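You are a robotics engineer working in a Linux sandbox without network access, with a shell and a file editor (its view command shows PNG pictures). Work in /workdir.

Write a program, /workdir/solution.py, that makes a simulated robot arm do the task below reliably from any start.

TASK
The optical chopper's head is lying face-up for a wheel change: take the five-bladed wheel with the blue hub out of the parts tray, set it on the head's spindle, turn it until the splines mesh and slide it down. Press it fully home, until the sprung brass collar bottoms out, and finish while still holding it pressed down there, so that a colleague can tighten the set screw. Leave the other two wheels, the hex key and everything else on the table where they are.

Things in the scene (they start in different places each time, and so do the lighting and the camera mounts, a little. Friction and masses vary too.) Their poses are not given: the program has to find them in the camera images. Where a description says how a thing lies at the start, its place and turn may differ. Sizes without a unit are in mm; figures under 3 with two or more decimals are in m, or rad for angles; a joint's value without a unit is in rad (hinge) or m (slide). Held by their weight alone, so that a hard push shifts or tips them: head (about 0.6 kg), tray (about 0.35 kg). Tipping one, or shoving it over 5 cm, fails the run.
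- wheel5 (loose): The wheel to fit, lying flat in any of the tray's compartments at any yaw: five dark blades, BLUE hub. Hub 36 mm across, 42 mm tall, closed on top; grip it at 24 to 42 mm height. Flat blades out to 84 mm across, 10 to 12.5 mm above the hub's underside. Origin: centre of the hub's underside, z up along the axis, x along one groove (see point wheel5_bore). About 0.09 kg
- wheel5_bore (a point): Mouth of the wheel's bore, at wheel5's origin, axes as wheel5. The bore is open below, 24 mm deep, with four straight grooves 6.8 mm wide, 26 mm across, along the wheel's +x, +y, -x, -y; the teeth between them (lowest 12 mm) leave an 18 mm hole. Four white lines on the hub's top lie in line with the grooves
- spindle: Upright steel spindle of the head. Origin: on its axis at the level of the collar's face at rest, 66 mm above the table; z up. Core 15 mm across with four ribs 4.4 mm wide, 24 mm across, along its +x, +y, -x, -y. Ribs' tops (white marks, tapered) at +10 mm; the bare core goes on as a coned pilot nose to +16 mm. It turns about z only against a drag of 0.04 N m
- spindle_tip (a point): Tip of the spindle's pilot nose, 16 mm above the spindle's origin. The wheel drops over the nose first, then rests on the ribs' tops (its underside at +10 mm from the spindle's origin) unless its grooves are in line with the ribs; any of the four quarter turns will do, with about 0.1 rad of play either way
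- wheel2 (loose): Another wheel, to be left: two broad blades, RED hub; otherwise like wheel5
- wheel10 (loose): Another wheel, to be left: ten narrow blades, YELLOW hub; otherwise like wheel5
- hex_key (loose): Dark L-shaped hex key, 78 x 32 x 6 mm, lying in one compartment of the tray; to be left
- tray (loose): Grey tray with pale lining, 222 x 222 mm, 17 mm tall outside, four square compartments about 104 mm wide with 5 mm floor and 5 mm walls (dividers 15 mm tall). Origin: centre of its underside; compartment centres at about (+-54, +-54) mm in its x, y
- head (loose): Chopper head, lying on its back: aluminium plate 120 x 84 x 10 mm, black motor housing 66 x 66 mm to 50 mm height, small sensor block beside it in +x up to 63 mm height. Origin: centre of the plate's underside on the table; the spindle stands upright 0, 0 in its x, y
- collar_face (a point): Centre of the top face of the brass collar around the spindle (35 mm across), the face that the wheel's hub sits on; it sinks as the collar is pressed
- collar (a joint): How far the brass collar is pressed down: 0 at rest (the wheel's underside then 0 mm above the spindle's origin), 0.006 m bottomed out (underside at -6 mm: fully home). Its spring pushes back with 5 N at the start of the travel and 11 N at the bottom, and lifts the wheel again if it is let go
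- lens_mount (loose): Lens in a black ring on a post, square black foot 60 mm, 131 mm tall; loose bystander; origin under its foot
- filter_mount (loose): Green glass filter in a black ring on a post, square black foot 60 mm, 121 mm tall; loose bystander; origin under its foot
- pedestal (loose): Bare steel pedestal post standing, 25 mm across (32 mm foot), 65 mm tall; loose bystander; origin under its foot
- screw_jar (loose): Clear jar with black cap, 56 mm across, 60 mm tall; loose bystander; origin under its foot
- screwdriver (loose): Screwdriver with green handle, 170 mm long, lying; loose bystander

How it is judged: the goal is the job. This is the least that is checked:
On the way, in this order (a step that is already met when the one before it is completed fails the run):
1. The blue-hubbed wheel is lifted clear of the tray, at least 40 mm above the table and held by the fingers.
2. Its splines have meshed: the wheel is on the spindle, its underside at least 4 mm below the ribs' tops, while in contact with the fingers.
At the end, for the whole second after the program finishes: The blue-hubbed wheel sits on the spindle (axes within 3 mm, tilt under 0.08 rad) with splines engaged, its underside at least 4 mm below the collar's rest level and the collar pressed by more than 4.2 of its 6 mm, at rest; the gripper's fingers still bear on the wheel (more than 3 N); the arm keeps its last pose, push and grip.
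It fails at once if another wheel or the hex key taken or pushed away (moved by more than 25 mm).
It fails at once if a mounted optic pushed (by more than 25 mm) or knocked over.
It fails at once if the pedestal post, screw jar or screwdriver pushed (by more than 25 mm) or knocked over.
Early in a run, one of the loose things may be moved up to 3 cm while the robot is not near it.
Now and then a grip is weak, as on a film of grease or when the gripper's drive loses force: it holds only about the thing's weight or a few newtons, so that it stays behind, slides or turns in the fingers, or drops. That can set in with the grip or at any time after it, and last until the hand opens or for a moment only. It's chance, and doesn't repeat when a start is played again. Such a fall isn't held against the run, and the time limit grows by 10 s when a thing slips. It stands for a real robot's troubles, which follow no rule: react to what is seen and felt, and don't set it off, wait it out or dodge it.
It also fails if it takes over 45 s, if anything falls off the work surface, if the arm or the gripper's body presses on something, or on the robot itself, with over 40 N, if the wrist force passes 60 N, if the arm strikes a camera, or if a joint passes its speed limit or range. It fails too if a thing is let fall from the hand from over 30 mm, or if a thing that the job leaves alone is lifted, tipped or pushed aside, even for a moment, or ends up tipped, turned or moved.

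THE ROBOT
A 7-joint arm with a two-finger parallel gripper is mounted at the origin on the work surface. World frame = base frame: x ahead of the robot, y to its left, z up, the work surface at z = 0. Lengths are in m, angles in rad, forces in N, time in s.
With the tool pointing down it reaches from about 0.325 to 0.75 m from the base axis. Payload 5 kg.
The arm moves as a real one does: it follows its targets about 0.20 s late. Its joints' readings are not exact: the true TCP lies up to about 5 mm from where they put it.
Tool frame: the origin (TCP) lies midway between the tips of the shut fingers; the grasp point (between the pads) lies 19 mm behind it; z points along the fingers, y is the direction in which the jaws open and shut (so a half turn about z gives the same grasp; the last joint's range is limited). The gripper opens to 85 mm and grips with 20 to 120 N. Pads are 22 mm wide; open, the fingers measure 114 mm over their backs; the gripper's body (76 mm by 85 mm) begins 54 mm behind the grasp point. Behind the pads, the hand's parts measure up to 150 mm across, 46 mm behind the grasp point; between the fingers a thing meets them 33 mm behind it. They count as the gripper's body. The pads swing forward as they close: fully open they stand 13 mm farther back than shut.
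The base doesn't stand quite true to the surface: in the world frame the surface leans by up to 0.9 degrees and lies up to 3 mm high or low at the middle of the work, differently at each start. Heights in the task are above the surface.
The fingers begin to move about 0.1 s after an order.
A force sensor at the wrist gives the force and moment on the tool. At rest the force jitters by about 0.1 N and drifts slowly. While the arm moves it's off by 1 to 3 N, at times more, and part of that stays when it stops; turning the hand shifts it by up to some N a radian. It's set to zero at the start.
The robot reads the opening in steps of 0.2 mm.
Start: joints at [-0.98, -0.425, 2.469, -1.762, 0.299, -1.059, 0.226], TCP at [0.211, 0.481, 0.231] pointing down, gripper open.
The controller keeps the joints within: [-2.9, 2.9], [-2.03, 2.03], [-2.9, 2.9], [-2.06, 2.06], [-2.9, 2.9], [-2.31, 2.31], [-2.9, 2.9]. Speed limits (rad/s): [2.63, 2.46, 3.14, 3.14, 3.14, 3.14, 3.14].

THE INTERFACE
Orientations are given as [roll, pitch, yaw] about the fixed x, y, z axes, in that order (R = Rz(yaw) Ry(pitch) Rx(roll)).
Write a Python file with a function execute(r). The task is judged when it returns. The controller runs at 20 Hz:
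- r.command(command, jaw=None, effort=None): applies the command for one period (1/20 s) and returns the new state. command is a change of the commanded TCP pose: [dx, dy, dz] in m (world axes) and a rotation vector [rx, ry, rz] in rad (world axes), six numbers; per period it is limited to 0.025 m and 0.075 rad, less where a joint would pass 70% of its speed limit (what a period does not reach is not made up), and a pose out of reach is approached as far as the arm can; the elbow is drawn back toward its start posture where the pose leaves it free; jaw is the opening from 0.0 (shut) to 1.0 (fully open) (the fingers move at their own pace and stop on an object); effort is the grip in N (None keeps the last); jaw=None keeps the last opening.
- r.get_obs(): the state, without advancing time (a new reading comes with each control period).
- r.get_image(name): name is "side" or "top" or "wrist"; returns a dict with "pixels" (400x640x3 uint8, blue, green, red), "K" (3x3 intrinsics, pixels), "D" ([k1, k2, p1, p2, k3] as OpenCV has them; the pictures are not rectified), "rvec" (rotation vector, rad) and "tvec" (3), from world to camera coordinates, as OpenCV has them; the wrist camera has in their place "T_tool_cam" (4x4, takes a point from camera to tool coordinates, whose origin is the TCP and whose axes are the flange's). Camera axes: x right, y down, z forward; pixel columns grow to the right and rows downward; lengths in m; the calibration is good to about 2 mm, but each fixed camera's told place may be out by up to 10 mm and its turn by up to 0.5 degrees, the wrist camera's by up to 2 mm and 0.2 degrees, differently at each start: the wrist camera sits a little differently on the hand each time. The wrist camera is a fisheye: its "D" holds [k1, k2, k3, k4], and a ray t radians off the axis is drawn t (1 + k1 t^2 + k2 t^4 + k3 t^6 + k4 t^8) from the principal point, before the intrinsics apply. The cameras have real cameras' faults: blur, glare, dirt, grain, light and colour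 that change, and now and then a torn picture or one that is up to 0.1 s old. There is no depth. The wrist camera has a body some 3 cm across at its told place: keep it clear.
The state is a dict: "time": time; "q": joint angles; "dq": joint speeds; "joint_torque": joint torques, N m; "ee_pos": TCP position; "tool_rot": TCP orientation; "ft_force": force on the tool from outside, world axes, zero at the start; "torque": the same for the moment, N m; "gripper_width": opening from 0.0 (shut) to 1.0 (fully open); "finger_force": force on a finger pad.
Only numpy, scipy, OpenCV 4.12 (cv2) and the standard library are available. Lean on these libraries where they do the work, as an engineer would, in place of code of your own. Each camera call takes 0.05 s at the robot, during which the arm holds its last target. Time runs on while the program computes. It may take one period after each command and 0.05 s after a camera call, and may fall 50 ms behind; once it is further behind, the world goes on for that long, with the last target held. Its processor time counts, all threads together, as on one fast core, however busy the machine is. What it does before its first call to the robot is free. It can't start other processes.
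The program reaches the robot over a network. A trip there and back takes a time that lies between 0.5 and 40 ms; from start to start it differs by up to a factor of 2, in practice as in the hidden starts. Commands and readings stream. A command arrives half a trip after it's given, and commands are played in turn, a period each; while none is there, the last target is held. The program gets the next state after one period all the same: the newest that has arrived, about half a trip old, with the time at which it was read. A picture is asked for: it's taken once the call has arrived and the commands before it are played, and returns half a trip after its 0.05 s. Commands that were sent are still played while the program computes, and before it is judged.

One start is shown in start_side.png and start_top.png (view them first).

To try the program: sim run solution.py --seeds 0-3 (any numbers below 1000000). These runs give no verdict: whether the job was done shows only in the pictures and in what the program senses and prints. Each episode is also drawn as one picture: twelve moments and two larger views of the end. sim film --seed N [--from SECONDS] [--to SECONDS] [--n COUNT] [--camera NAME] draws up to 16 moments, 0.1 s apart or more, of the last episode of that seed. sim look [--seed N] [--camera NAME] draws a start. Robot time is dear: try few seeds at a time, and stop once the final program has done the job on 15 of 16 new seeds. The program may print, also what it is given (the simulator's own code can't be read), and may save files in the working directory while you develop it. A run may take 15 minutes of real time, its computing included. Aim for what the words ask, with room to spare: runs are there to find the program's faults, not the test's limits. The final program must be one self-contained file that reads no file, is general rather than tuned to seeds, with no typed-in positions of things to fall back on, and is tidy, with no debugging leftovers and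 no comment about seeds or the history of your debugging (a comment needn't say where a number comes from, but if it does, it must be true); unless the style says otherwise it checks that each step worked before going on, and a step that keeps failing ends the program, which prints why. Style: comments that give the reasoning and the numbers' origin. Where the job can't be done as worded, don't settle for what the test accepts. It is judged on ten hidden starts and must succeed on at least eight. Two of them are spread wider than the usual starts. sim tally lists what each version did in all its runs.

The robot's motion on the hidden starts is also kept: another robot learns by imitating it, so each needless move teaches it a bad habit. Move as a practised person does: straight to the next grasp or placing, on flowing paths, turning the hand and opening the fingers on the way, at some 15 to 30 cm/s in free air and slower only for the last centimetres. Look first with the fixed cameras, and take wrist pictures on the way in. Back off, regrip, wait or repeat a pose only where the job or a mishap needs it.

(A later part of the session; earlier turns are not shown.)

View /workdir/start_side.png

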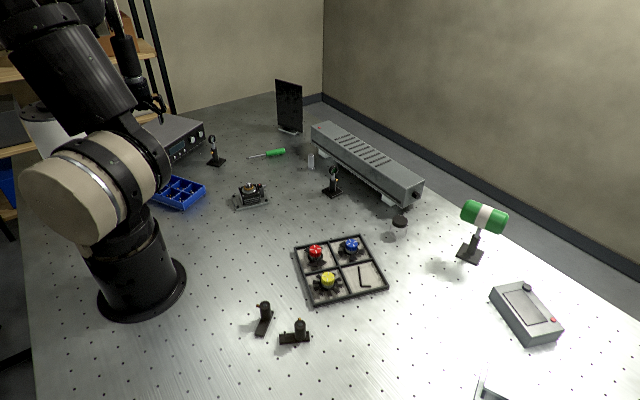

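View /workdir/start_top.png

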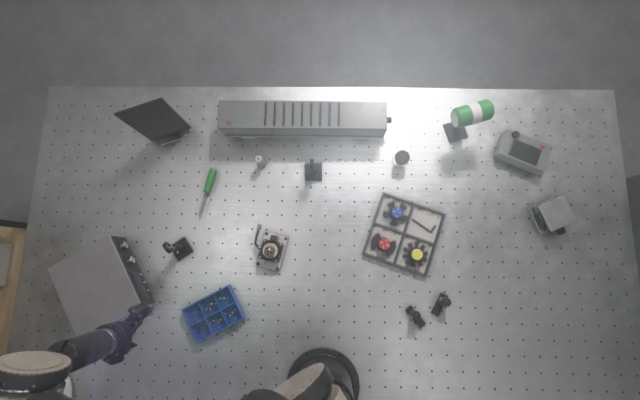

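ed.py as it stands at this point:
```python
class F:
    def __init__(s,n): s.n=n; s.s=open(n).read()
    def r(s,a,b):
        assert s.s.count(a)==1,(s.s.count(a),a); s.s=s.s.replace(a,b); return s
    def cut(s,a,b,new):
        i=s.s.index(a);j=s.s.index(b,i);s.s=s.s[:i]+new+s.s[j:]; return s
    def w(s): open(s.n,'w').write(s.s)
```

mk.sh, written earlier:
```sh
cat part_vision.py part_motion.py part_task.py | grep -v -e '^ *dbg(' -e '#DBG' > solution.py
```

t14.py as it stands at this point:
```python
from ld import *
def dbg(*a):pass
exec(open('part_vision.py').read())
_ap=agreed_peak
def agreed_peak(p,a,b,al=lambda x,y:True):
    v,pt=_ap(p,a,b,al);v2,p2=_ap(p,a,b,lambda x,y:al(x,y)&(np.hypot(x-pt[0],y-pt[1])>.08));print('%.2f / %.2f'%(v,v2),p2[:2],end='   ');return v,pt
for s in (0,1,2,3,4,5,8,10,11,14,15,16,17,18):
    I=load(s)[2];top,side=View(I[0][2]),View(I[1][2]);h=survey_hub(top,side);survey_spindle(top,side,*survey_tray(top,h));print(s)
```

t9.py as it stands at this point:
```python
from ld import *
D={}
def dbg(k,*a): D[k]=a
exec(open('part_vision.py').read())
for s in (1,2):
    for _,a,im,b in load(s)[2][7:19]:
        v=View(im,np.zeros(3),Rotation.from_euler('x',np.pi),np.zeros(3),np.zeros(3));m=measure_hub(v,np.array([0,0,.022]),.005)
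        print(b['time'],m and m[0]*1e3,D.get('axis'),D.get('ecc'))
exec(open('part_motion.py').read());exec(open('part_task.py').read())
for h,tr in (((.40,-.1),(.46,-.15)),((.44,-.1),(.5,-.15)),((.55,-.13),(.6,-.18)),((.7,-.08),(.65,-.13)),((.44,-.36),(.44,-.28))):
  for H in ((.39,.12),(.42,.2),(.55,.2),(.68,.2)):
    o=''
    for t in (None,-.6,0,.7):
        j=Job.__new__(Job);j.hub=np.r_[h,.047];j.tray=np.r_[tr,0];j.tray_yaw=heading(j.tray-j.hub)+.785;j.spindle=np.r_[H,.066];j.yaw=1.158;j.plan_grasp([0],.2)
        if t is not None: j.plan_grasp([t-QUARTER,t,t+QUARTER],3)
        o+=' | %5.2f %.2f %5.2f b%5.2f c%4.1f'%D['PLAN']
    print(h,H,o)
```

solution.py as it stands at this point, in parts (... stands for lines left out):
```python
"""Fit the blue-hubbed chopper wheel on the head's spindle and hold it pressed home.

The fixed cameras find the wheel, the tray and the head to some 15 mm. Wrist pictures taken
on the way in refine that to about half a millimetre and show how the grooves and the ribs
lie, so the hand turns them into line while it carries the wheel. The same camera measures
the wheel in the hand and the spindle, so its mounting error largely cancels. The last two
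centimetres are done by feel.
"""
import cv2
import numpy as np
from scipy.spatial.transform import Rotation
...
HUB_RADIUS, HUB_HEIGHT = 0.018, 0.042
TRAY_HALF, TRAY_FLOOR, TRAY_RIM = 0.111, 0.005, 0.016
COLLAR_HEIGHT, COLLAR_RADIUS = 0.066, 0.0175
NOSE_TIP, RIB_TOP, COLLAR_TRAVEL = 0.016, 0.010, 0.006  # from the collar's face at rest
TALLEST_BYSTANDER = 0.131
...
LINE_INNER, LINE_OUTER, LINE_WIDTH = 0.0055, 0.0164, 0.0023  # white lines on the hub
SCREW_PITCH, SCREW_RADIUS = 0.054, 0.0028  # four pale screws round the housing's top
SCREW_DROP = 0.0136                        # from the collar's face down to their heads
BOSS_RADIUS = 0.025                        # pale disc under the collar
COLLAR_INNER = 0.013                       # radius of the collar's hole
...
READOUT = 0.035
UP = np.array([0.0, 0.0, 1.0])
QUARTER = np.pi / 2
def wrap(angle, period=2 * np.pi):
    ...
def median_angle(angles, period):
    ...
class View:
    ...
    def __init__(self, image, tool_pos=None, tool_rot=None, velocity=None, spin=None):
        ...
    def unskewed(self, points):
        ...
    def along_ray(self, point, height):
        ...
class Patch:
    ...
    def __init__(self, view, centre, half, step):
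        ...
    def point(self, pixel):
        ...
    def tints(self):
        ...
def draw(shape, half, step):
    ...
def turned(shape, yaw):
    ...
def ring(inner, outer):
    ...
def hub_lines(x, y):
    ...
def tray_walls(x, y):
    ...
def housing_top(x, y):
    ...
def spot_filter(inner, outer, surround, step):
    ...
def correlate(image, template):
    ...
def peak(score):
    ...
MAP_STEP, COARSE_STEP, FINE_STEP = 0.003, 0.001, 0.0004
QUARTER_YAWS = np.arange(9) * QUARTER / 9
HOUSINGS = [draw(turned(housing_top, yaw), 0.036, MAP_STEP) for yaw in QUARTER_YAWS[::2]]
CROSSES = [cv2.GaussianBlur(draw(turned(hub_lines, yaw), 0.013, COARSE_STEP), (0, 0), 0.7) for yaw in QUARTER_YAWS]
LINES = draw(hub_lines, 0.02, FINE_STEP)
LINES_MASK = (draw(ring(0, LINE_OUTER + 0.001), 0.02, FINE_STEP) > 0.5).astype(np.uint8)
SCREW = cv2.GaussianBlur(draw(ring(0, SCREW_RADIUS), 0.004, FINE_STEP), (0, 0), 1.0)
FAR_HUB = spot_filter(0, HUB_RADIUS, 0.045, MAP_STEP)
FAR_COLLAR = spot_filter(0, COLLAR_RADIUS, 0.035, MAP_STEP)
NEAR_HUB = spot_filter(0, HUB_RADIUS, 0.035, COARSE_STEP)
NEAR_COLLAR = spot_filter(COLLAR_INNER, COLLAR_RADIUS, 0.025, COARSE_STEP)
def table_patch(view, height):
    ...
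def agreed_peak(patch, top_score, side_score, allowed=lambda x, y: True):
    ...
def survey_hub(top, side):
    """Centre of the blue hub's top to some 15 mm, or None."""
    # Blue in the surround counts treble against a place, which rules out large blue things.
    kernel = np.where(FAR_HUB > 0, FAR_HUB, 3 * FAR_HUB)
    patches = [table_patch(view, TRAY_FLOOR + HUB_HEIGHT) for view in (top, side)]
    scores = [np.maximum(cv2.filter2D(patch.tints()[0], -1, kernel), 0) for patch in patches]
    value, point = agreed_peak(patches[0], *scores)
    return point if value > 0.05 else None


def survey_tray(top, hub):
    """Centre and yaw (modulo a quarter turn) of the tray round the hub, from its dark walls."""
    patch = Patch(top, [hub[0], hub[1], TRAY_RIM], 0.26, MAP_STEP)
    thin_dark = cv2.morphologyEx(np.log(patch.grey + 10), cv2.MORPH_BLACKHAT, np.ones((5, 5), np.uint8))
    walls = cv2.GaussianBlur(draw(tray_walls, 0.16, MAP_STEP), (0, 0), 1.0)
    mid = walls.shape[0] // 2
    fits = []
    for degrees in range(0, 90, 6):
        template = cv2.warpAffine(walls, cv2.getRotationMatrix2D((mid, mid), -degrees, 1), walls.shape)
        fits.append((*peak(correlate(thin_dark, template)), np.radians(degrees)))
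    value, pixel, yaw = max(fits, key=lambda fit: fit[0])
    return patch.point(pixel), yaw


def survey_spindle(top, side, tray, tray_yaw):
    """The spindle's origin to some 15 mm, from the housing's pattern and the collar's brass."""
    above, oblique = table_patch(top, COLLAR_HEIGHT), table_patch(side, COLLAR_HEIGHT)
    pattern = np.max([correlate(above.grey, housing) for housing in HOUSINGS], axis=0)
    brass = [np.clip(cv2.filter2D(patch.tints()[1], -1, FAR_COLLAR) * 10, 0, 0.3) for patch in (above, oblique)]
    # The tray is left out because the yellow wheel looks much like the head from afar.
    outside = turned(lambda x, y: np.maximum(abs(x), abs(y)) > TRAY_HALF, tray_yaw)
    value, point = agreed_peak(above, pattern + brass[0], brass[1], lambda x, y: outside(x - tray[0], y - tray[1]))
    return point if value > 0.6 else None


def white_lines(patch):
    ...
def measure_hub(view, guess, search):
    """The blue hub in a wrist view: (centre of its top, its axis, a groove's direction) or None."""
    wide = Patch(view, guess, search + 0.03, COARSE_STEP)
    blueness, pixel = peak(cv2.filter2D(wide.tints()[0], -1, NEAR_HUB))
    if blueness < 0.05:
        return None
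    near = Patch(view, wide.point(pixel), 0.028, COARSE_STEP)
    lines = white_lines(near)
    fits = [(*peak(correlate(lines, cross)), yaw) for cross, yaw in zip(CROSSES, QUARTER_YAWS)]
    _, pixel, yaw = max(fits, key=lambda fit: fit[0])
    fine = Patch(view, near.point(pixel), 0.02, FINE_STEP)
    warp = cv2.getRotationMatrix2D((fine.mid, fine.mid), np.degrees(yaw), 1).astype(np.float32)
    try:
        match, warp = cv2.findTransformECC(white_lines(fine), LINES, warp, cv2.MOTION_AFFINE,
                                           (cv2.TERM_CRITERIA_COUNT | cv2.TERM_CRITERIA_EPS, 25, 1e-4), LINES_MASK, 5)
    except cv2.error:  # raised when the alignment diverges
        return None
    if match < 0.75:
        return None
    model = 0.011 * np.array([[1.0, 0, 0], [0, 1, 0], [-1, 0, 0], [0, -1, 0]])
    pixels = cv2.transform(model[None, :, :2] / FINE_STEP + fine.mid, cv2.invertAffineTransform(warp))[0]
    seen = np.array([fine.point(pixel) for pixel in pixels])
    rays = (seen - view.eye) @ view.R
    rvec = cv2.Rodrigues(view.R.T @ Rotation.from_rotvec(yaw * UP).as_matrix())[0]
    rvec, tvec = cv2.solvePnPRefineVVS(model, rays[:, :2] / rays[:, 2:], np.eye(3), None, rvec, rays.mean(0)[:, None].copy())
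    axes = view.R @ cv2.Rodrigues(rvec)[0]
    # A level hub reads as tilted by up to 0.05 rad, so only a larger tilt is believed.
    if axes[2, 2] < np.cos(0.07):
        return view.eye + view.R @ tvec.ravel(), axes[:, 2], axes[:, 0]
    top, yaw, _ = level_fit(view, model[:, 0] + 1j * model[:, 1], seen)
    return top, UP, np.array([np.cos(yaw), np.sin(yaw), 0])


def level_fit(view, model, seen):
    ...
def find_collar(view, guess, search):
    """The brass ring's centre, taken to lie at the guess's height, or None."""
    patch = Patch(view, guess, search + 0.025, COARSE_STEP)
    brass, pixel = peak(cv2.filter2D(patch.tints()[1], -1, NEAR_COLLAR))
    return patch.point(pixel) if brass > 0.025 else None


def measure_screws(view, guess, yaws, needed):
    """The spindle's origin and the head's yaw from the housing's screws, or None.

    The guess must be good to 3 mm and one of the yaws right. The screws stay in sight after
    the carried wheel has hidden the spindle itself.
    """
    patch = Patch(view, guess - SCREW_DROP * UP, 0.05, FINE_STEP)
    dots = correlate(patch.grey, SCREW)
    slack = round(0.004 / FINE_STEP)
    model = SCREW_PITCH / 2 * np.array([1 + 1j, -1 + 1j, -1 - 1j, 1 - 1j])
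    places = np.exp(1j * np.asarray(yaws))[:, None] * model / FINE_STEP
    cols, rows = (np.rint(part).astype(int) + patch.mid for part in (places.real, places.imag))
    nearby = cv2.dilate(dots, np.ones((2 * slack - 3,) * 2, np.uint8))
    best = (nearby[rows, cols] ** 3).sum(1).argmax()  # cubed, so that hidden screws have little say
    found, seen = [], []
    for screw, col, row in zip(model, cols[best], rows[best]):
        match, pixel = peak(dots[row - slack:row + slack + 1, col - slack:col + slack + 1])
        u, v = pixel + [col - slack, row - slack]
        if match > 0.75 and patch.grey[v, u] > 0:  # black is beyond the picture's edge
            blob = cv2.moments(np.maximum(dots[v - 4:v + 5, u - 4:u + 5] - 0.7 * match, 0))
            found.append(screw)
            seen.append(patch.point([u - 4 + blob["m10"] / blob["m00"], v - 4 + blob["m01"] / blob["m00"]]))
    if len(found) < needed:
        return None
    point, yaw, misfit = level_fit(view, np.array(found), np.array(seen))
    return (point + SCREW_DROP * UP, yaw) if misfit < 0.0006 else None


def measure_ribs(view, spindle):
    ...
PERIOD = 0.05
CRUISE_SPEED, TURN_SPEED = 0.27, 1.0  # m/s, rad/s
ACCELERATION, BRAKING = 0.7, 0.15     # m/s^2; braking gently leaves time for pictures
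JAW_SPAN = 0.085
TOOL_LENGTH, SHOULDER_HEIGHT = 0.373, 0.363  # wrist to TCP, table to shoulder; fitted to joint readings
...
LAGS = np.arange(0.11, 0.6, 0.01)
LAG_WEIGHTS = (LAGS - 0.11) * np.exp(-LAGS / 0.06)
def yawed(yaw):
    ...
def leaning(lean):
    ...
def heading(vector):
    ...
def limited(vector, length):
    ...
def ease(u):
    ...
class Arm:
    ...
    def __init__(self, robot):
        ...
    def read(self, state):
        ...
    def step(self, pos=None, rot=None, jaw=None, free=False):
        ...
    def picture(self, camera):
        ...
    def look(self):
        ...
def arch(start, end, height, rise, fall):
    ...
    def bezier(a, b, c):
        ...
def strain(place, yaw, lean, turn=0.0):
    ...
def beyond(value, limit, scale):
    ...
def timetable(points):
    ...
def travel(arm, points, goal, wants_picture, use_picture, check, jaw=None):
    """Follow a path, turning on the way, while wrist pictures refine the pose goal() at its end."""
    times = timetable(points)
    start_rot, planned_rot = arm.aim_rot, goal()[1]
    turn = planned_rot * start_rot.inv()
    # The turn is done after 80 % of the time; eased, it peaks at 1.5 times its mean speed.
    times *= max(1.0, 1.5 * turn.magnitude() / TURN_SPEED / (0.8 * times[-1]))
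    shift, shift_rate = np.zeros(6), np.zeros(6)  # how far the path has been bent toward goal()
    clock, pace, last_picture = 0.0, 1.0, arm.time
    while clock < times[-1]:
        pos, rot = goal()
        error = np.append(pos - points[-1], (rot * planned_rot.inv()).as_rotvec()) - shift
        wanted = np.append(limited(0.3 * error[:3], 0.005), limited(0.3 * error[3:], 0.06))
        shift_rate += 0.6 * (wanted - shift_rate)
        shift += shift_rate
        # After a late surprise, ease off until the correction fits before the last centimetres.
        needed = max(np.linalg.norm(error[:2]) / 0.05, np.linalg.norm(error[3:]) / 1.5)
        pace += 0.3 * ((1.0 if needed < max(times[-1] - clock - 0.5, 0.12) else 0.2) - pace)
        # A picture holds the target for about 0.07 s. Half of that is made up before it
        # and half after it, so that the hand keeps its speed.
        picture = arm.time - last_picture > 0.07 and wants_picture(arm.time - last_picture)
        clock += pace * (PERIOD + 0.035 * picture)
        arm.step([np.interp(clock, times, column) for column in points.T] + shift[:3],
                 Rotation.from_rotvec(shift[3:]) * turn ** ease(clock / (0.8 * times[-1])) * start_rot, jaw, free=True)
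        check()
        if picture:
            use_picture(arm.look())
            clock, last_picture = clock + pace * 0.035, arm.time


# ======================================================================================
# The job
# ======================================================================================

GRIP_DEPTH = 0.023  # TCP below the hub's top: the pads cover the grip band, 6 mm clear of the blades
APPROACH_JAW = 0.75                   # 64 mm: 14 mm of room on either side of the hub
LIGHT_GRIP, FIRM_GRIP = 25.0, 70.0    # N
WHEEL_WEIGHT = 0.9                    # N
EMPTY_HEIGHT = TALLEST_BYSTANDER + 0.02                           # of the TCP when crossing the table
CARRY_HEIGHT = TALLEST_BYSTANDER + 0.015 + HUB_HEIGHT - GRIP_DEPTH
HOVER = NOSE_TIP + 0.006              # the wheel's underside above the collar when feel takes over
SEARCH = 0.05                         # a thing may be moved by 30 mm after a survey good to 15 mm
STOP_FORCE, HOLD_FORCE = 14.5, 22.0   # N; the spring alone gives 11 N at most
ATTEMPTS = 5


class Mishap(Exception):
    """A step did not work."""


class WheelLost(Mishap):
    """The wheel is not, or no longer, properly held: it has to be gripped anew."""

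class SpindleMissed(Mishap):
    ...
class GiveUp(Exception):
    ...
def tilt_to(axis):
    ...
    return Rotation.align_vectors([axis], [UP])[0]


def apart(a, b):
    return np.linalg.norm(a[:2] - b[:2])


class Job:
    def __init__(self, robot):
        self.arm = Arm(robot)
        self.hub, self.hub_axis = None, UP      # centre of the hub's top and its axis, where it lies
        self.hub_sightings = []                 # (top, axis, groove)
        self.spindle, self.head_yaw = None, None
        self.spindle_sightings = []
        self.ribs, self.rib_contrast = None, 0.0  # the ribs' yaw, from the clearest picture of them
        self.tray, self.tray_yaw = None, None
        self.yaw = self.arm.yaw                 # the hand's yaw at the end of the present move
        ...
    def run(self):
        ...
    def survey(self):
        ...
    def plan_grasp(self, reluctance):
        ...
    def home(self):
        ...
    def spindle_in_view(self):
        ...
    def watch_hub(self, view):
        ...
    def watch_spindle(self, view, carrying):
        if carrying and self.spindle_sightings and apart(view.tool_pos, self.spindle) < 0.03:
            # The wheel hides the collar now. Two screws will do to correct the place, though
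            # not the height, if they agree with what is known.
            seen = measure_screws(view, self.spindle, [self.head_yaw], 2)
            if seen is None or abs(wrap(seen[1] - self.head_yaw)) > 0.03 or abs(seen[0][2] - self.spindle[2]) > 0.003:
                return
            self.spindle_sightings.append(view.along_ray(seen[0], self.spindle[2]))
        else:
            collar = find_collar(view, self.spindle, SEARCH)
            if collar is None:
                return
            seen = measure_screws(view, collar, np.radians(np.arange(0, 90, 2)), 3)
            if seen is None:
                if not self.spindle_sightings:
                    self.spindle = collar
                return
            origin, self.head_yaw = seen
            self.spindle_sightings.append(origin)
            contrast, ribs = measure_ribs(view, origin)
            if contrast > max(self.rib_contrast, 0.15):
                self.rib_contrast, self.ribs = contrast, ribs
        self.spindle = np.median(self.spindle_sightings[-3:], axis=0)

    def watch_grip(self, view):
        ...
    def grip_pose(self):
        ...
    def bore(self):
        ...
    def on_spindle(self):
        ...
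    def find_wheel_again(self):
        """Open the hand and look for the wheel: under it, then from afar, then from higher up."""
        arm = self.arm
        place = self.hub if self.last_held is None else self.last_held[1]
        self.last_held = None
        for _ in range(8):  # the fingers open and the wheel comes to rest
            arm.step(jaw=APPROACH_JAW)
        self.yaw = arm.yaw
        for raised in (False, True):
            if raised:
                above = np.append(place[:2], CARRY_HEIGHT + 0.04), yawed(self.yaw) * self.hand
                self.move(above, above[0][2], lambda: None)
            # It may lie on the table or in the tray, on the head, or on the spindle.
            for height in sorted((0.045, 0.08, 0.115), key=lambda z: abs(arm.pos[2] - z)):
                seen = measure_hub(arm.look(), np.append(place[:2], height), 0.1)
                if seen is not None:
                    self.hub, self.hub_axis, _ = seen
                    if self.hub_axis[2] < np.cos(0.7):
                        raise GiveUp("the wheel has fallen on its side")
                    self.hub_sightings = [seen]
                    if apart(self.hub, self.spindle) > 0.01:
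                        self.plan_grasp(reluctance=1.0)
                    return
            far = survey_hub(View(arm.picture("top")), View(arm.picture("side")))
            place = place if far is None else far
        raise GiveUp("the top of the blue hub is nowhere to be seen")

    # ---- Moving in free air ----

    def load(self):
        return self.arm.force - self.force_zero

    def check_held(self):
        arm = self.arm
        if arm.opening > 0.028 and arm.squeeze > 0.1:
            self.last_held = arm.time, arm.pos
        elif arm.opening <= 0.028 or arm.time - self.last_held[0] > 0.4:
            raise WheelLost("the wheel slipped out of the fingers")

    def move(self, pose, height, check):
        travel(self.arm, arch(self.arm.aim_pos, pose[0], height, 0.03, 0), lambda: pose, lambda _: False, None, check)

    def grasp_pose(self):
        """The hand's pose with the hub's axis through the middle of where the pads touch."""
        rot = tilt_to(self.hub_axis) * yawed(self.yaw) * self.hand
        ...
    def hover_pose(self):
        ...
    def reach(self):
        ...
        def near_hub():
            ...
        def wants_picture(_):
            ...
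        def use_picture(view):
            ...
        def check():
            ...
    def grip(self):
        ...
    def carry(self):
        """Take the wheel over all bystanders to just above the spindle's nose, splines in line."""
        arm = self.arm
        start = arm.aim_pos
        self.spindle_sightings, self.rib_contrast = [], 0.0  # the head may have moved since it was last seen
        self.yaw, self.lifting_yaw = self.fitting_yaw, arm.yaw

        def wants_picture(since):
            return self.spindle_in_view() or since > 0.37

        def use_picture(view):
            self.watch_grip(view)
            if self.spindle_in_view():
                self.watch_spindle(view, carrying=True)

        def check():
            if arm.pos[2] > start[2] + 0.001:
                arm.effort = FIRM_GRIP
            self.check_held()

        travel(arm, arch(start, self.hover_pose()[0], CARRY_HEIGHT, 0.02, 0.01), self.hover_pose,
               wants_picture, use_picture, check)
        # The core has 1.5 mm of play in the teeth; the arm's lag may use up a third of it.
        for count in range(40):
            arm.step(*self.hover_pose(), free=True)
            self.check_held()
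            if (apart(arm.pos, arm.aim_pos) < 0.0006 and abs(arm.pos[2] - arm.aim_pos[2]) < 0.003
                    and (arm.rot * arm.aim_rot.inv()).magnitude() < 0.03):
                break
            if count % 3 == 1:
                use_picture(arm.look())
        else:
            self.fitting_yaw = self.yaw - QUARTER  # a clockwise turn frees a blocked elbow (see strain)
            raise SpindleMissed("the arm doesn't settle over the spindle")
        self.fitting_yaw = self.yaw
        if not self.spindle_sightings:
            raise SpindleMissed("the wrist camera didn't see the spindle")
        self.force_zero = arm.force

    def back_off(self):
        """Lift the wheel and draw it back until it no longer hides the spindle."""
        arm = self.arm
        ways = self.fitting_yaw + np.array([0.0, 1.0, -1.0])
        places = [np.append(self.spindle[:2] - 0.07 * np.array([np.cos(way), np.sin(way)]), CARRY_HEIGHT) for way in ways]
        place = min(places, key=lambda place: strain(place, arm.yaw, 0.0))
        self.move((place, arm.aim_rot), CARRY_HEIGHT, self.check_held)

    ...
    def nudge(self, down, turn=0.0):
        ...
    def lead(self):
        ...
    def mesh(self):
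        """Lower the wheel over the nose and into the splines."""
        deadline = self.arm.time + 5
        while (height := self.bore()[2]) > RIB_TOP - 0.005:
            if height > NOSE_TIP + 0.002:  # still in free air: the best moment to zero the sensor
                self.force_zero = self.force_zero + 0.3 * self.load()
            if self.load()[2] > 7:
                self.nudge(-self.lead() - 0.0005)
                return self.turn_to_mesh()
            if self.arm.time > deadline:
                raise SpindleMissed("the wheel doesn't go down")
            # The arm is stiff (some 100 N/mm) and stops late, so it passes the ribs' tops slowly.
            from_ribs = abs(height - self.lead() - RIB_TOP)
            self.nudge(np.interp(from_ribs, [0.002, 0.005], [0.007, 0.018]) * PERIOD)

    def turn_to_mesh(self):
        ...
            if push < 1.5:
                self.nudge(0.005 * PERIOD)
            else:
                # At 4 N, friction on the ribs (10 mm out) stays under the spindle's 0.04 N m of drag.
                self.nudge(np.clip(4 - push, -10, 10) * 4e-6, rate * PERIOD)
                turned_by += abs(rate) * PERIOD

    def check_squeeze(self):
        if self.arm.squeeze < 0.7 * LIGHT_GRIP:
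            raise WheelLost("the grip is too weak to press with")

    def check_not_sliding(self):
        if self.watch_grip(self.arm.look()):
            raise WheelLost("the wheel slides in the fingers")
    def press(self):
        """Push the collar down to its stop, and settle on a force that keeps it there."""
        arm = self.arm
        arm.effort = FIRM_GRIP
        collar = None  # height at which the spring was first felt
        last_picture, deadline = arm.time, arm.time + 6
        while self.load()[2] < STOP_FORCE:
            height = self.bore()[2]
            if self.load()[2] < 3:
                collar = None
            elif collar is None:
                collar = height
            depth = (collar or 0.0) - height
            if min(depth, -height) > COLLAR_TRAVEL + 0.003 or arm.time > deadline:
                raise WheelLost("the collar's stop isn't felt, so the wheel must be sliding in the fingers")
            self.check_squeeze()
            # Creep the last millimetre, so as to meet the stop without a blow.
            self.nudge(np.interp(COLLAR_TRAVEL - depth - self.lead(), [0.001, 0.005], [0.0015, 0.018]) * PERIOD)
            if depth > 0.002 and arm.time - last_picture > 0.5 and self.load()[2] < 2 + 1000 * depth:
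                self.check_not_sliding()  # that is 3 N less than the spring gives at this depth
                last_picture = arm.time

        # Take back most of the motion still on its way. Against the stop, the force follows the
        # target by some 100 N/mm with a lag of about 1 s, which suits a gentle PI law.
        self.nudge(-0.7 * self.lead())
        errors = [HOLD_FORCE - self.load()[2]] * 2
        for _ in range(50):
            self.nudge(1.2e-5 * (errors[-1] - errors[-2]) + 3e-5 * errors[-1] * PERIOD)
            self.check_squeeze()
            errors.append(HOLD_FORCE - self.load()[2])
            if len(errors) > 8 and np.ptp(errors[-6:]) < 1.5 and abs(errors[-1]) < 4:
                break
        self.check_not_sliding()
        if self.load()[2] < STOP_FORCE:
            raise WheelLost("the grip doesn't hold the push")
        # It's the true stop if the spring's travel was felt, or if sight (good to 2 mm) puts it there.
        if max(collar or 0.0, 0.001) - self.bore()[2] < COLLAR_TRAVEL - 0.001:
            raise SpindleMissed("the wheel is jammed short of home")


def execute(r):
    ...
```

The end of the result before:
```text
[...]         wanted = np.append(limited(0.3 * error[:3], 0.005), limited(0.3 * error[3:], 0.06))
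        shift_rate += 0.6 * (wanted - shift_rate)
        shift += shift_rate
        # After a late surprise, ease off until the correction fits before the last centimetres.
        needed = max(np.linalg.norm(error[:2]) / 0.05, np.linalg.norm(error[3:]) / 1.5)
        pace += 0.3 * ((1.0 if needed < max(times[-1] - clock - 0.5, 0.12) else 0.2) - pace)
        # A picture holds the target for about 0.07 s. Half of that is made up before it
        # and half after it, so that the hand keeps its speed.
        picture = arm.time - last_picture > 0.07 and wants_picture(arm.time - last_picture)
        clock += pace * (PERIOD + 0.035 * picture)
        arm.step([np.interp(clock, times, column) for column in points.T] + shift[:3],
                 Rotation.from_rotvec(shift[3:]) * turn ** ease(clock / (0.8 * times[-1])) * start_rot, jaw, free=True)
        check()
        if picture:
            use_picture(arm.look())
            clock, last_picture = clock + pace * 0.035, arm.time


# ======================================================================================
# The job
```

```bash
cd /workdir; python3 - <<'E'
from ed import F
f=F('part_vision.py')
f.r("return point if value > 0.05 else None","return point if value > 0.05 else None  # measured: the hub scores 0.3 or more, all else under 0.05")
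f.r("return point if value > 0.6 else None","return point if value > 0.75 else None  # measured: the head scores over 0.9, all else up to about 0.7")
f.r("    value, pixel, yaw = max(fits, key=lambda fit: fit[0])\n    dbg('survey_tray', value,","    _, pixel, yaw = max(fits, key=lambda fit: fit[0])\n    dbg('survey_tray', _,")
f.r("    if blueness < 0.05:","    if blueness < 0.05:  # the hub typically gives 0.2")
f.r("    if match < 0.75:\n        return None\n","    if match < 0.75:  # a hub in full view gives over 0.9\n        return None\n    # The fitted warp says where the middles of the four lines are seen, and they give the pose.\n")
f.r("    rvec, tvec = cv2.solvePnPRefineVVS(model, rays[:, :2] / rays[:, 2:], np.eye(3), None, rvec, rays.mean(0)[:, None].copy())","    tvec = rays.mean(0).reshape(3, 1)\n    rvec, tvec = cv2.solvePnPRefineVVS(model, rays[:, :2] / rays[:, 2:], np.eye(3), None, rvec, tvec)")
f.r("if brass > 0.025 else None","if brass > 0.025 else None  # the whole ring typically gives 0.1")
f.r("        if match > 0.75 and patch.grey[v, u] > 0:  # black is beyond the picture's edge","        # A screw in clear view matches to 0.8 or better. Pure black is beyond the picture's edge.\n        if match > 0.75 and patch.grey[v, u] > 0:")
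f.r("if misfit < 0.0006 else None","if misfit < 0.0006 else None  # true screws fit to some 0.2 mm")
f.r("refine that to about half a millimetre and","refine that to about a millimetre and")
f.w()
f=F('part_motion.py')
f.r('''    """Follow a path, turning on the way, while wrist pictures refine the pose goal() at its end."""''','''    """Follow a path, turning on the way, while wrist pictures refine the pose goal() at its end.

    wants_picture(seconds since the last) says when to take one, use_picture(view) gets it,
    and check() is called after every step and raises if something has gone wrong.
    """''')
f.r("        pos, rot = goal()\n","        # Corrections are blended in smoothly, at no more than 0.1 m/s and 1.2 rad/s.\n        pos, rot = goal()\n")
f.w()
f=F('part_task.py')
f.cut("GRIP_DEPTH = ","ATTEMPTS = 5",'''GRIP_DEPTH = 0.023     # TCP below the hub's top: the pads cover the grip band, 6 mm clear of the blades
APPROACH_JAW = 0.75    # 64 mm: 14 mm of room on either side of the hub
LIGHT_GRIP = 25.0      # N, near the gripper's least, for closing on the wheel where it lies
FIRM_GRIP = 70.0       # N; a grip of about this size was seen to carry twice the final push
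WHEEL_WEIGHT = 0.9     # N, from its 0.09 kg
STOP_FORCE = 14.5      # N; more than the spring's 11 N and the sensor's 3 N of error, so the stop is met
HOLD_FORCE = 22.0      # N; twice the spring's push, and far from the wrist's 60 N
SEARCH = 0.05          # a thing may be moved by 30 mm after a survey good to 15 mm
HOVER = NOSE_TIP + 0.006  # the wheel's underside above the collar when feel takes over from sight
# TCP heights for crossing the table, with the fingertips or the wheel clear of the optics.
EMPTY_HEIGHT = TALLEST_BYSTANDER + 0.02
CARRY_HEIGHT = TALLEST_BYSTANDER + 0.015 + HUB_HEIGHT - GRIP_DEPTH
''')
f.r("ATTEMPTS = 5","ATTEMPTS = 5           # the first takes some 13 s of the 45 s, each further one 2 to 8 s")
f.r("""                if seen is not None:
                    self.hub, self.hub_axis, _ = seen
                    if self.hub_axis[2] < np.cos(0.7):
                        raise GiveUp("the wheel has fallen on its side")
""","""                if seen is not None and seen[1][2] > np.cos(0.7):  # steeper, the hand would meet the table
                    self.hub, self.hub_axis, _ = seen
""")
f.r("the top of the blue hub is nowhere to be seen","the blue hub isn't seen upright anywhere; the wheel may have fallen over")
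f.r("    def check_held(self):\n",'''    def check_held(self):
        """The wheel is gone if the jaws close well past the hub's 36 mm or feel nothing for 0.4 s."""
''')
f.r("""            if arm.pos[2] > start[2] + 0.001:
""","""            if arm.aim_pos[2] < self.hub[2] and self.grip_is_weak():
                arm.step(start)  # the lagging arm has hardly lifted it yet, so it's safe to let go
                raise WheelLost("the grip is too weak to lift with")
            if arm.pos[2] > start[2] + 0.001:
""")
f.r("            if arm.aim_pos[2] < self.hub[2] and self","            if from_rest and np.linalg.norm(arm.aim_pos - start) < 0.025 and self")
f.r("        start = arm.aim_pos\n","        start = arm.aim_pos\n        from_rest = arm.effort == LIGHT_GRIP  # rather than from mid-air, for a second approach\n")
f.r("""    def check_squeeze(self):
        if self.arm.squeeze < 0.7 * LIGHT_GRIP:""","""    def check_squeeze(self):
        if self.grip_is_weak():""")
f.r("    def move(self, pose","    def grip_is_weak(self):\n        return self.arm.squeeze < 0.7 * LIGHT_GRIP  # a sound grip reads within some 10 % of what is asked\n\n    def move(self, pose")
f.r("        ways = self.fitting_yaw + np.array([0.0, 1.0, -1.0])\n        places = [np.append(self.spindle[:2] - 0.07 * np.array([np.cos(way), np.sin(way)]), CARRY_HEIGHT) for way in ways]\n","        # From 70 mm back the camera, 80 mm out on the hand, looks nearly straight down on it.\n        above = np.append(self.spindle[:2], CARRY_HEIGHT)\n        places = [above - yawed(self.fitting_yaw + aside).apply([0.07, 0, 0]) for aside in (0.0, 1.0, -1.0)]\n")
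f.r("            if self.load()[2] > 7:","            if self.load()[2] > 7:  # sliding in along the tapers usually takes less")
f.r("self.spindle[2]) > 0.003:","self.spindle[2]) > 0.004:")
f.r("class Job:\n",'class Job:\n    """What is known of the scene, and the steps of the job."""\n\n')
f.r("    def load(self):\n",'    def load(self):\n        """The force on the hand since the sensor was last zeroed."""\n')
f.r("or if sight (good to 2 mm) puts it there","or if sight puts it within 2 mm of there")
f.w()
E
sed -i 's/if from_rest and np.linalg.norm(arm.aim_pos - start) < 0.025 and/if arm.effort == LIGHT_GRIP and/; /from_rest = arm.effort/d' part_task.py
sh mk.sh; awk 'length>120{print FILENAME": "FNR}' solution.py; grep -n -B3 -A8 "too weak to lift" solution.py; sim run solution.py --seeds 100-107
```

```text
863-        def check():
864-            if arm.effort == LIGHT_GRIP and self.grip_is_weak():
865-                arm.step(start)  # the lagging arm has hardly lifted it yet, so it's safe to let go
866:                raise WheelLost("the grip is too weak to lift with")
867-            if arm.pos[2] > start[2] + 0.001:
868-                arm.effort = FIRM_GRIP
869-            self.check_held()
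870-
871-        travel(arm, arch(start, self.hover_pose()[0], CARRY_HEIGHT, 0.02, 0.01), self.hover_pose,
872-               wants_picture, use_picture, check)
873-        # The core has 1.5 mm of play in the teeth; the arm's lag may use up a third of it.
874-        for count in range(40):
seed 100: ran (13.46 s, 0.11 s of it while the program computed)
  peaks (forces smoothed over 0.04 s; joint_speed as a share of its limit): {'wrist_N': 17.97, 'joint_speed': 0.27}
  printed:
    The wheel is home, held down with 18 N.
seed 101: ran (14.88 s, 0.17 s of it while the program computed)
  peaks (forces smoothed over 0.04 s; joint_speed as a share of its limit): {'wrist_N': 17.89, 'joint_speed': 0.25}
  printed:
    The wheel is home, held down with 18 N.
seed 102: ran (12.66 s, 0.17 s of it while the program computed)
  peaks (forces smoothed over 0.04 s; joint_speed as a share of its limit): {'wrist_N': 27.59, 'joint_speed': 0.28}
  printed:
    The wheel is home, held down with 25 N.
seed 103: ran (12.92 s, 0.07 s of it while the program computed)
  peaks (forces smoothed over 0.04 s; joint_speed as a share of its limit): {'wrist_N': 28.02, 'joint_speed': 0.31}
  printed:
    The wheel is home, held down with 25 N.
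seed 104: ran (14.7 s, 0.18 s of it while the program computed)
  peaks (forces smoothed over 0.04 s; joint_speed as a share of its limit): {'wrist_N': 20.28, 'joint_speed': 0.27}
  printed:
    The wheel is home, held down with 20 N.
seed 105: ran (14.43 s, 0.13 s of it while the program computed)
  peaks (forces smoothed over 0.04 s; joint_speed as a share of its limit): {'wrist_N': 27.24, 'joint_speed': 0.26}
  printed:
    The wheel is home, held down with 25 N.
seed 106: ran (14.07 s, 0.15 s of it while the program computed)
  peaks (forces smoothed over 0.04 s; joint_speed as a share of its limit): {'wrist_N': 19.51, 'joint_speed': 0.26}
  printed:
    The wheel is home, held down with 19 N.
seed 107: ran (12.09 s, 0.09 s of it while the program computed)
  peaks (forces smoothed over 0.04 s; joint_speed as a share of its limit): {'wrist_N': 24.2, 'joint_speed': 0.25}
  printed:
    The wheel is home, held down with 22 N.
seed 100 drawn, picture: /workdir/pics/film_32_100.png
seed 101 drawn, picture: /workdir/pics/film_32_101.png
seed 102 drawn, picture: /workdir/pics/film_32_102.png
seed 103 drawn, picture: /workdir/pics/film_32_103.png
seed 104 drawn, picture: /workdir/pics/film_32_104.png
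seed 105 drawn, picture: /workdir/pics/film_32_105.png
seed 106 drawn, picture: /workdir/pics/film_32_106.png
seed 107 drawn, picture: /workdir/pics/film_32_107.png
8 run
```

```bash
cd /workdir; sim run solution.py --seeds 108-115 | grep -v drawn; cat > t15.py <<'E'
import cv2,glob,numpy as np
for n,S in (('m.png',range(100,108)),('z.png',range(108,116))):
    o=[]
    for s in S:
        im=cv2.imread(sorted(glob.glob(f'pics/film_*_{s}.png'))[-1])
        c=lambda x,y:cv2.resize(im[y+55:y+190,x+70:x+260],(330,235),interpolation=cv2.INTER_CUBIC)
        t=np.hstack([c(0,0),c(900,450),cv2.resize(im[775:1075,130:430],(235,235))]);cv2.putText(t,str(s),(665,20),0,.6,(0,255,255),2);o.append(t)
    cv2.imwrite(n,np.vstack([np.hstack(o[i:i+2]) for i in range(0,8,2)]))
E
python3 t15.py; sim tally
```

View /workdir/m.png

View /workdir/z.png

```text
seed 108: ran (14.35 s, 0.18 s of it while the program computed)
  peaks (forces smoothed over 0.04 s; joint_speed as a share of its limit): {'wrist_N': 22.96, 'joint_speed': 0.29}
  printed:
    The wheel is home, held down with 25 N.
seed 109: ran (13.15 s, 0.1 s of it while the program computed)
  peaks (forces smoothed over 0.04 s; joint_speed as a share of its limit): {'wrist_N': 24.87, 'joint_speed': 0.27}
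  printed:
    The wheel is home, held down with 22 N.
seed 110: ran (13.51 s, 0.1 s of it while the program computed)
  peaks (forces smoothed over 0.04 s; joint_speed as a share of its limit): {'wrist_N': 26.1, 'joint_speed': 0.28}
  printed:
    The wheel is home, held down with 23 N.
seed 111: ran (13.77 s, 0.08 s of it while the program computed)
  peaks (forces smoothed over 0.04 s; joint_speed as a share of its limit): {'wrist_N': 22.44, 'joint_speed': 0.26}
  printed:
    The wheel is home, held down with 22 N.
seed 112: ran (13.3 s, 0.13 s of it while the program computed)
  peaks (forces smoothed over 0.04 s; joint_speed as a share of its limit): {'wrist_N': 24.67, 'joint_speed': 0.26}
  printed:
    The wheel is home, held down with 21 N.
seed 113: ran (13.6 s, 0.08 s of it while the program computed)
  peaks (forces smoothed over 0.04 s; joint_speed as a share of its limit): {'wrist_N': 26.75, 'joint_speed': 0.25}
  printed:
    The wheel is home, held down with 23 N.
seed 114: ran (14.56 s, 0.1 s of it while the program computed)
  peaks (forces smoothed over 0.04 s; joint_speed as a share of its limit): {'wrist_N': 17.86, 'joint_speed': 0.3}
  printed:
    The wheel is home, held down with 18 N.
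seed 115: ran (14.68 s, 0.11 s of it while the program computed)
  peaks (forces smoothed over 0.04 s; joint_speed as a share of its limit): {'wrist_N': 22.75, 'joint_speed': 0.3}
  printed:
    5.2 s: the grip is too weak to lift with
    The wheel is home, held down with 24 N.
8 run
versions 1-11: 13 runs
version 12, dev.py: 1 runs, on seeds 5; peak wrist force 20 N, highest fall 0 mm, largest shift of a thing to be left alone 0 mm
version 13, dev.py: 1 runs, on seeds 8; peak wrist force 23 N, highest fall 0 mm, largest shift of a thing to be left alone 0 mm
version 14, dev.py: 1 runs, on seeds 10; peak wrist force 24 N, highest fall 0 mm, largest shift of a thing to be left alone 0 mm
version 15, dev.py: 1 runs, on seeds 14; peak wrist force 19 N, highest fall 0 mm, largest shift of a thing to be left alone 0 mm
version 16, dev.py: 1 runs, on seeds 15; peak wrist force 24 N, highest fall 0 mm, largest shift of a thing to be left alone 0 mm
version 17, dev.py: 1 runs, on seeds 16; peak wrist force 30 N, highest fall 0 mm, largest shift of a thing to be left alone 0 mm
version 18, dev.py: 1 runs, on seeds 17; peak wrist force 2 N, highest fall 0 mm, largest shift of a thing to be left alone 0 mm
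version 19, dev.py: 1 runs, on seeds 18; peak wrist force 16 N, highest fall 122 mm, largest shift of a thing to be left alone 0 mm
version 20, dev.py: 1 runs, on seeds 17; peak wrist force 18 N, highest fall 0 mm, largest shift of a thing to be left alone 0 mm
version 21, dev.py: 1 runs, on seeds 18; peak wrist force 24 N, highest fall 0 mm, largest shift of a thing to be left alone 0 mm
version 22, dev.py: 1 runs, on seeds 3; peak wrist force 29 N, highest fall 0 mm, largest shift of a thing to be left alone 0 mm
version 23, solution.py as it stands: 16 runs, on seeds 100-115; peak wrist force 28 N, highest fall 0 mm, largest shift of a thing to be left alone 0 mm
```

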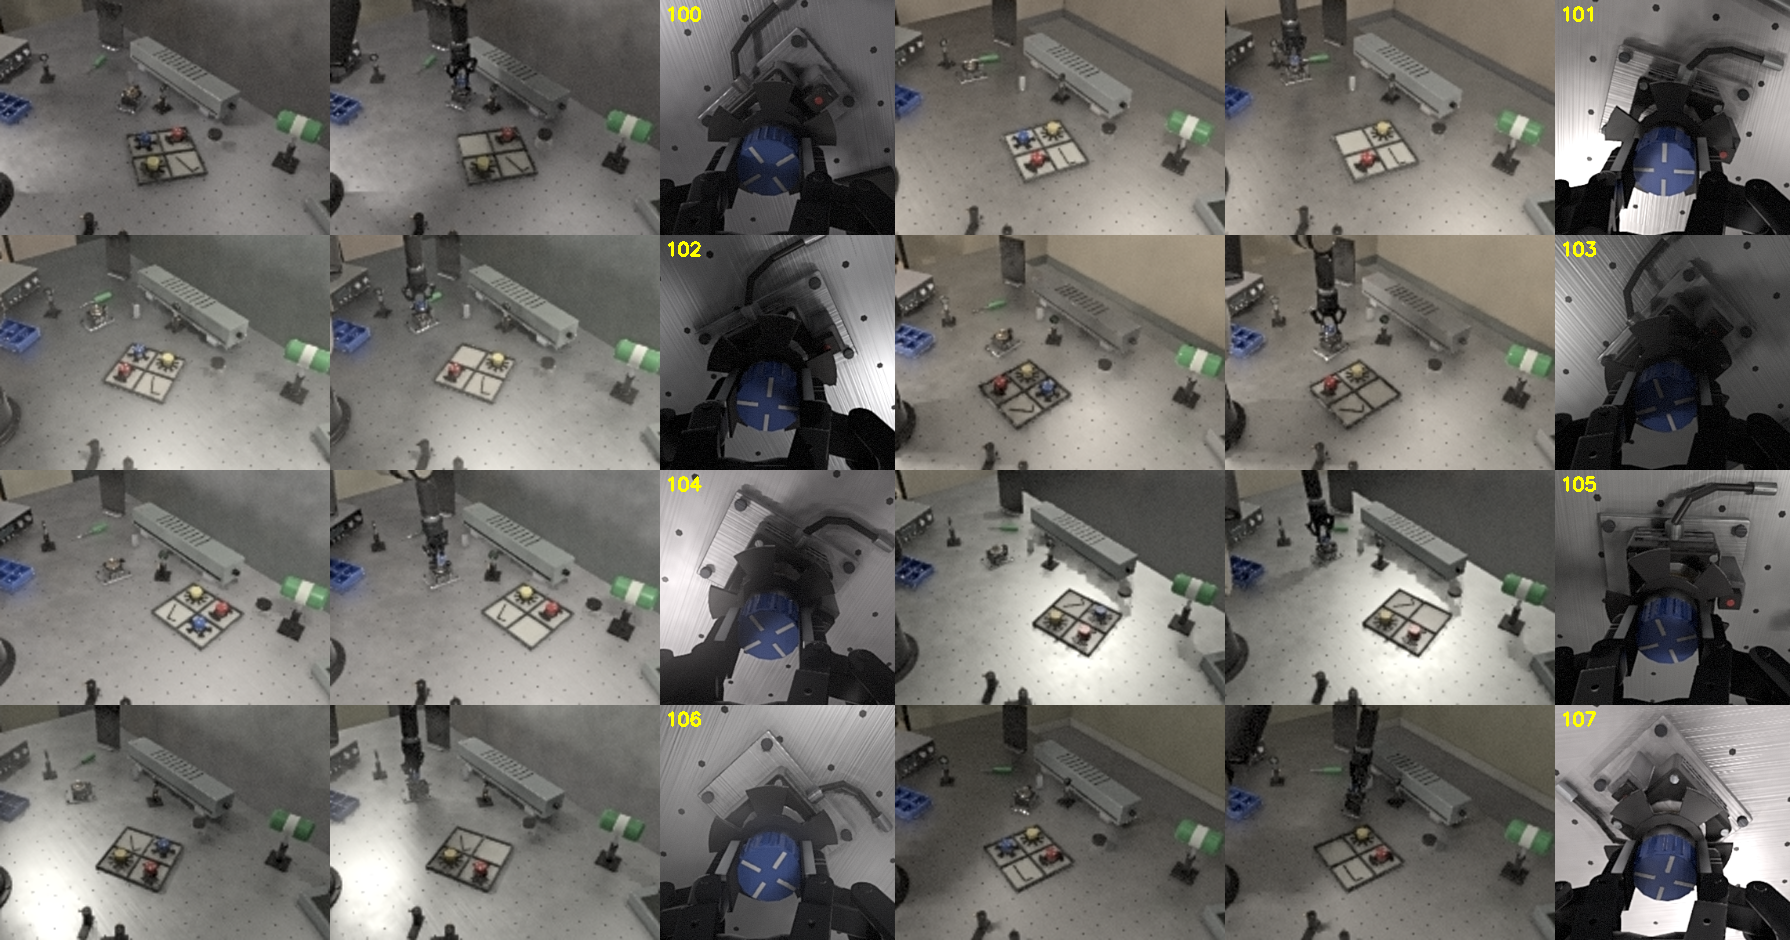

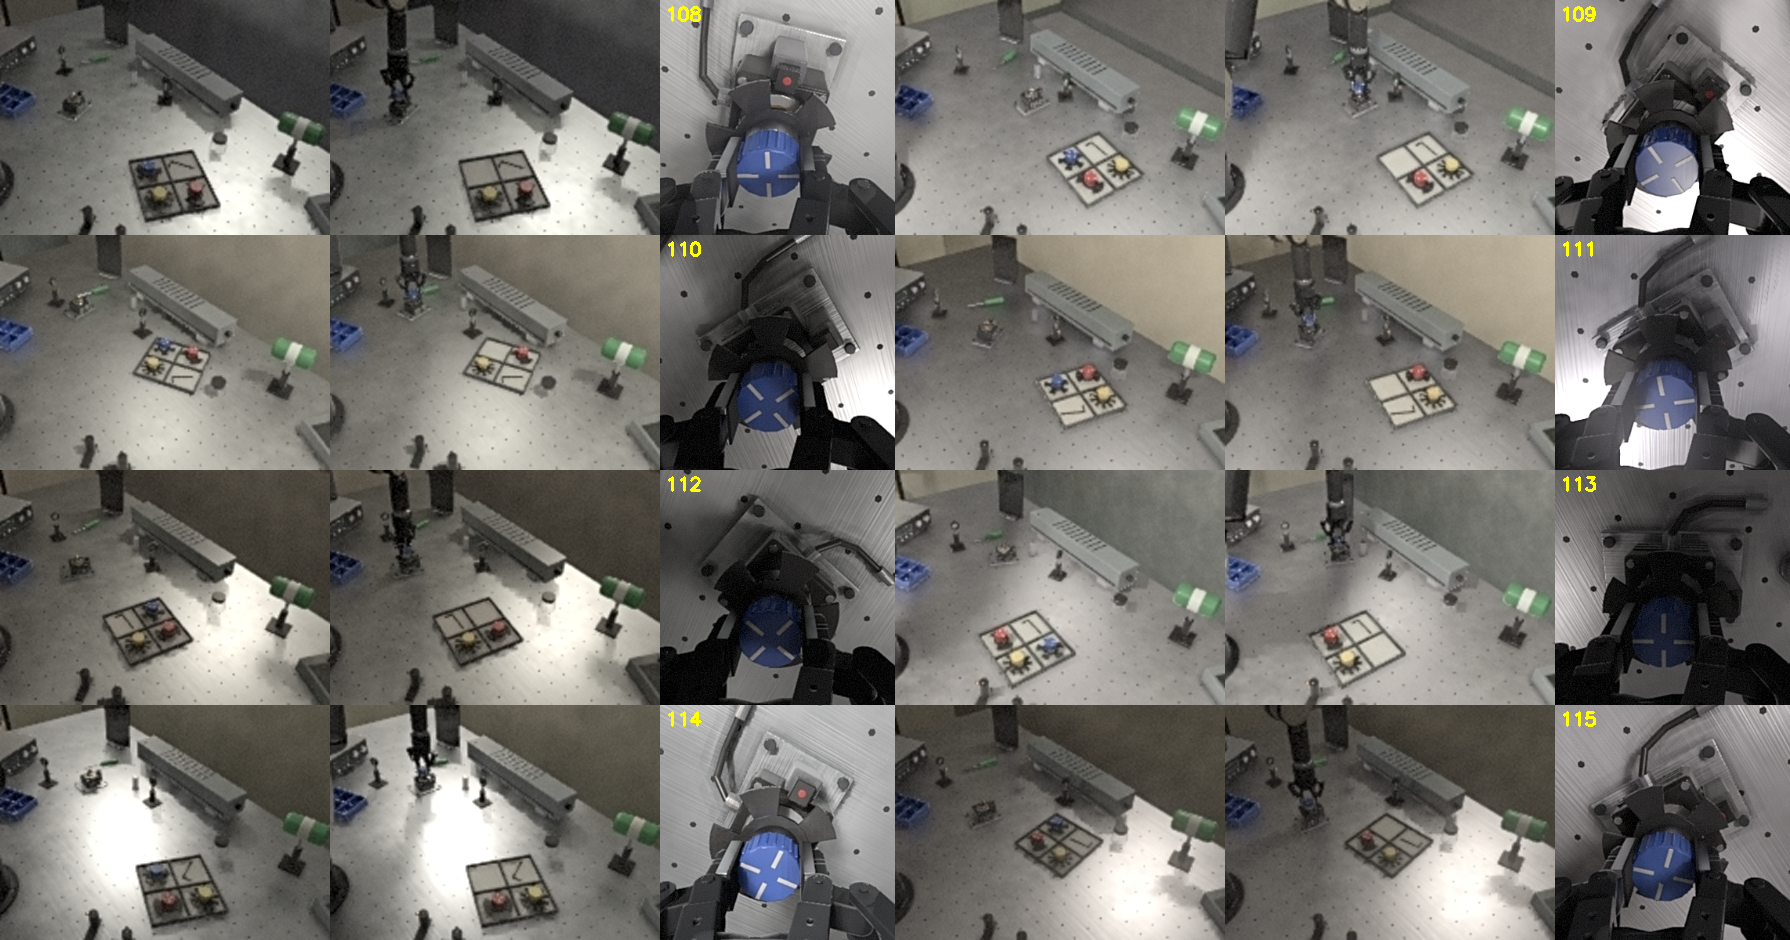

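```bash
cd /workdir; grep -n -i -E "dbg|seed|open\(|pickle|tick\(" solution.py; rm -rf data __pycache__; mkdir -p dev; for f in *.py *.sh m.png z.png; do [ $f = solution.py ] || mv $f dev/; done; ls; sim tally | tail -1
```

```text
dev
pics
solution.py
start_side.png
start_top.png
version 23, solution.py as it stands: 16 runs, on seeds 100-115; peak wrist force 28 N, highest fall 0 mm, largest shift of a thing to be left alone 0 mm
```

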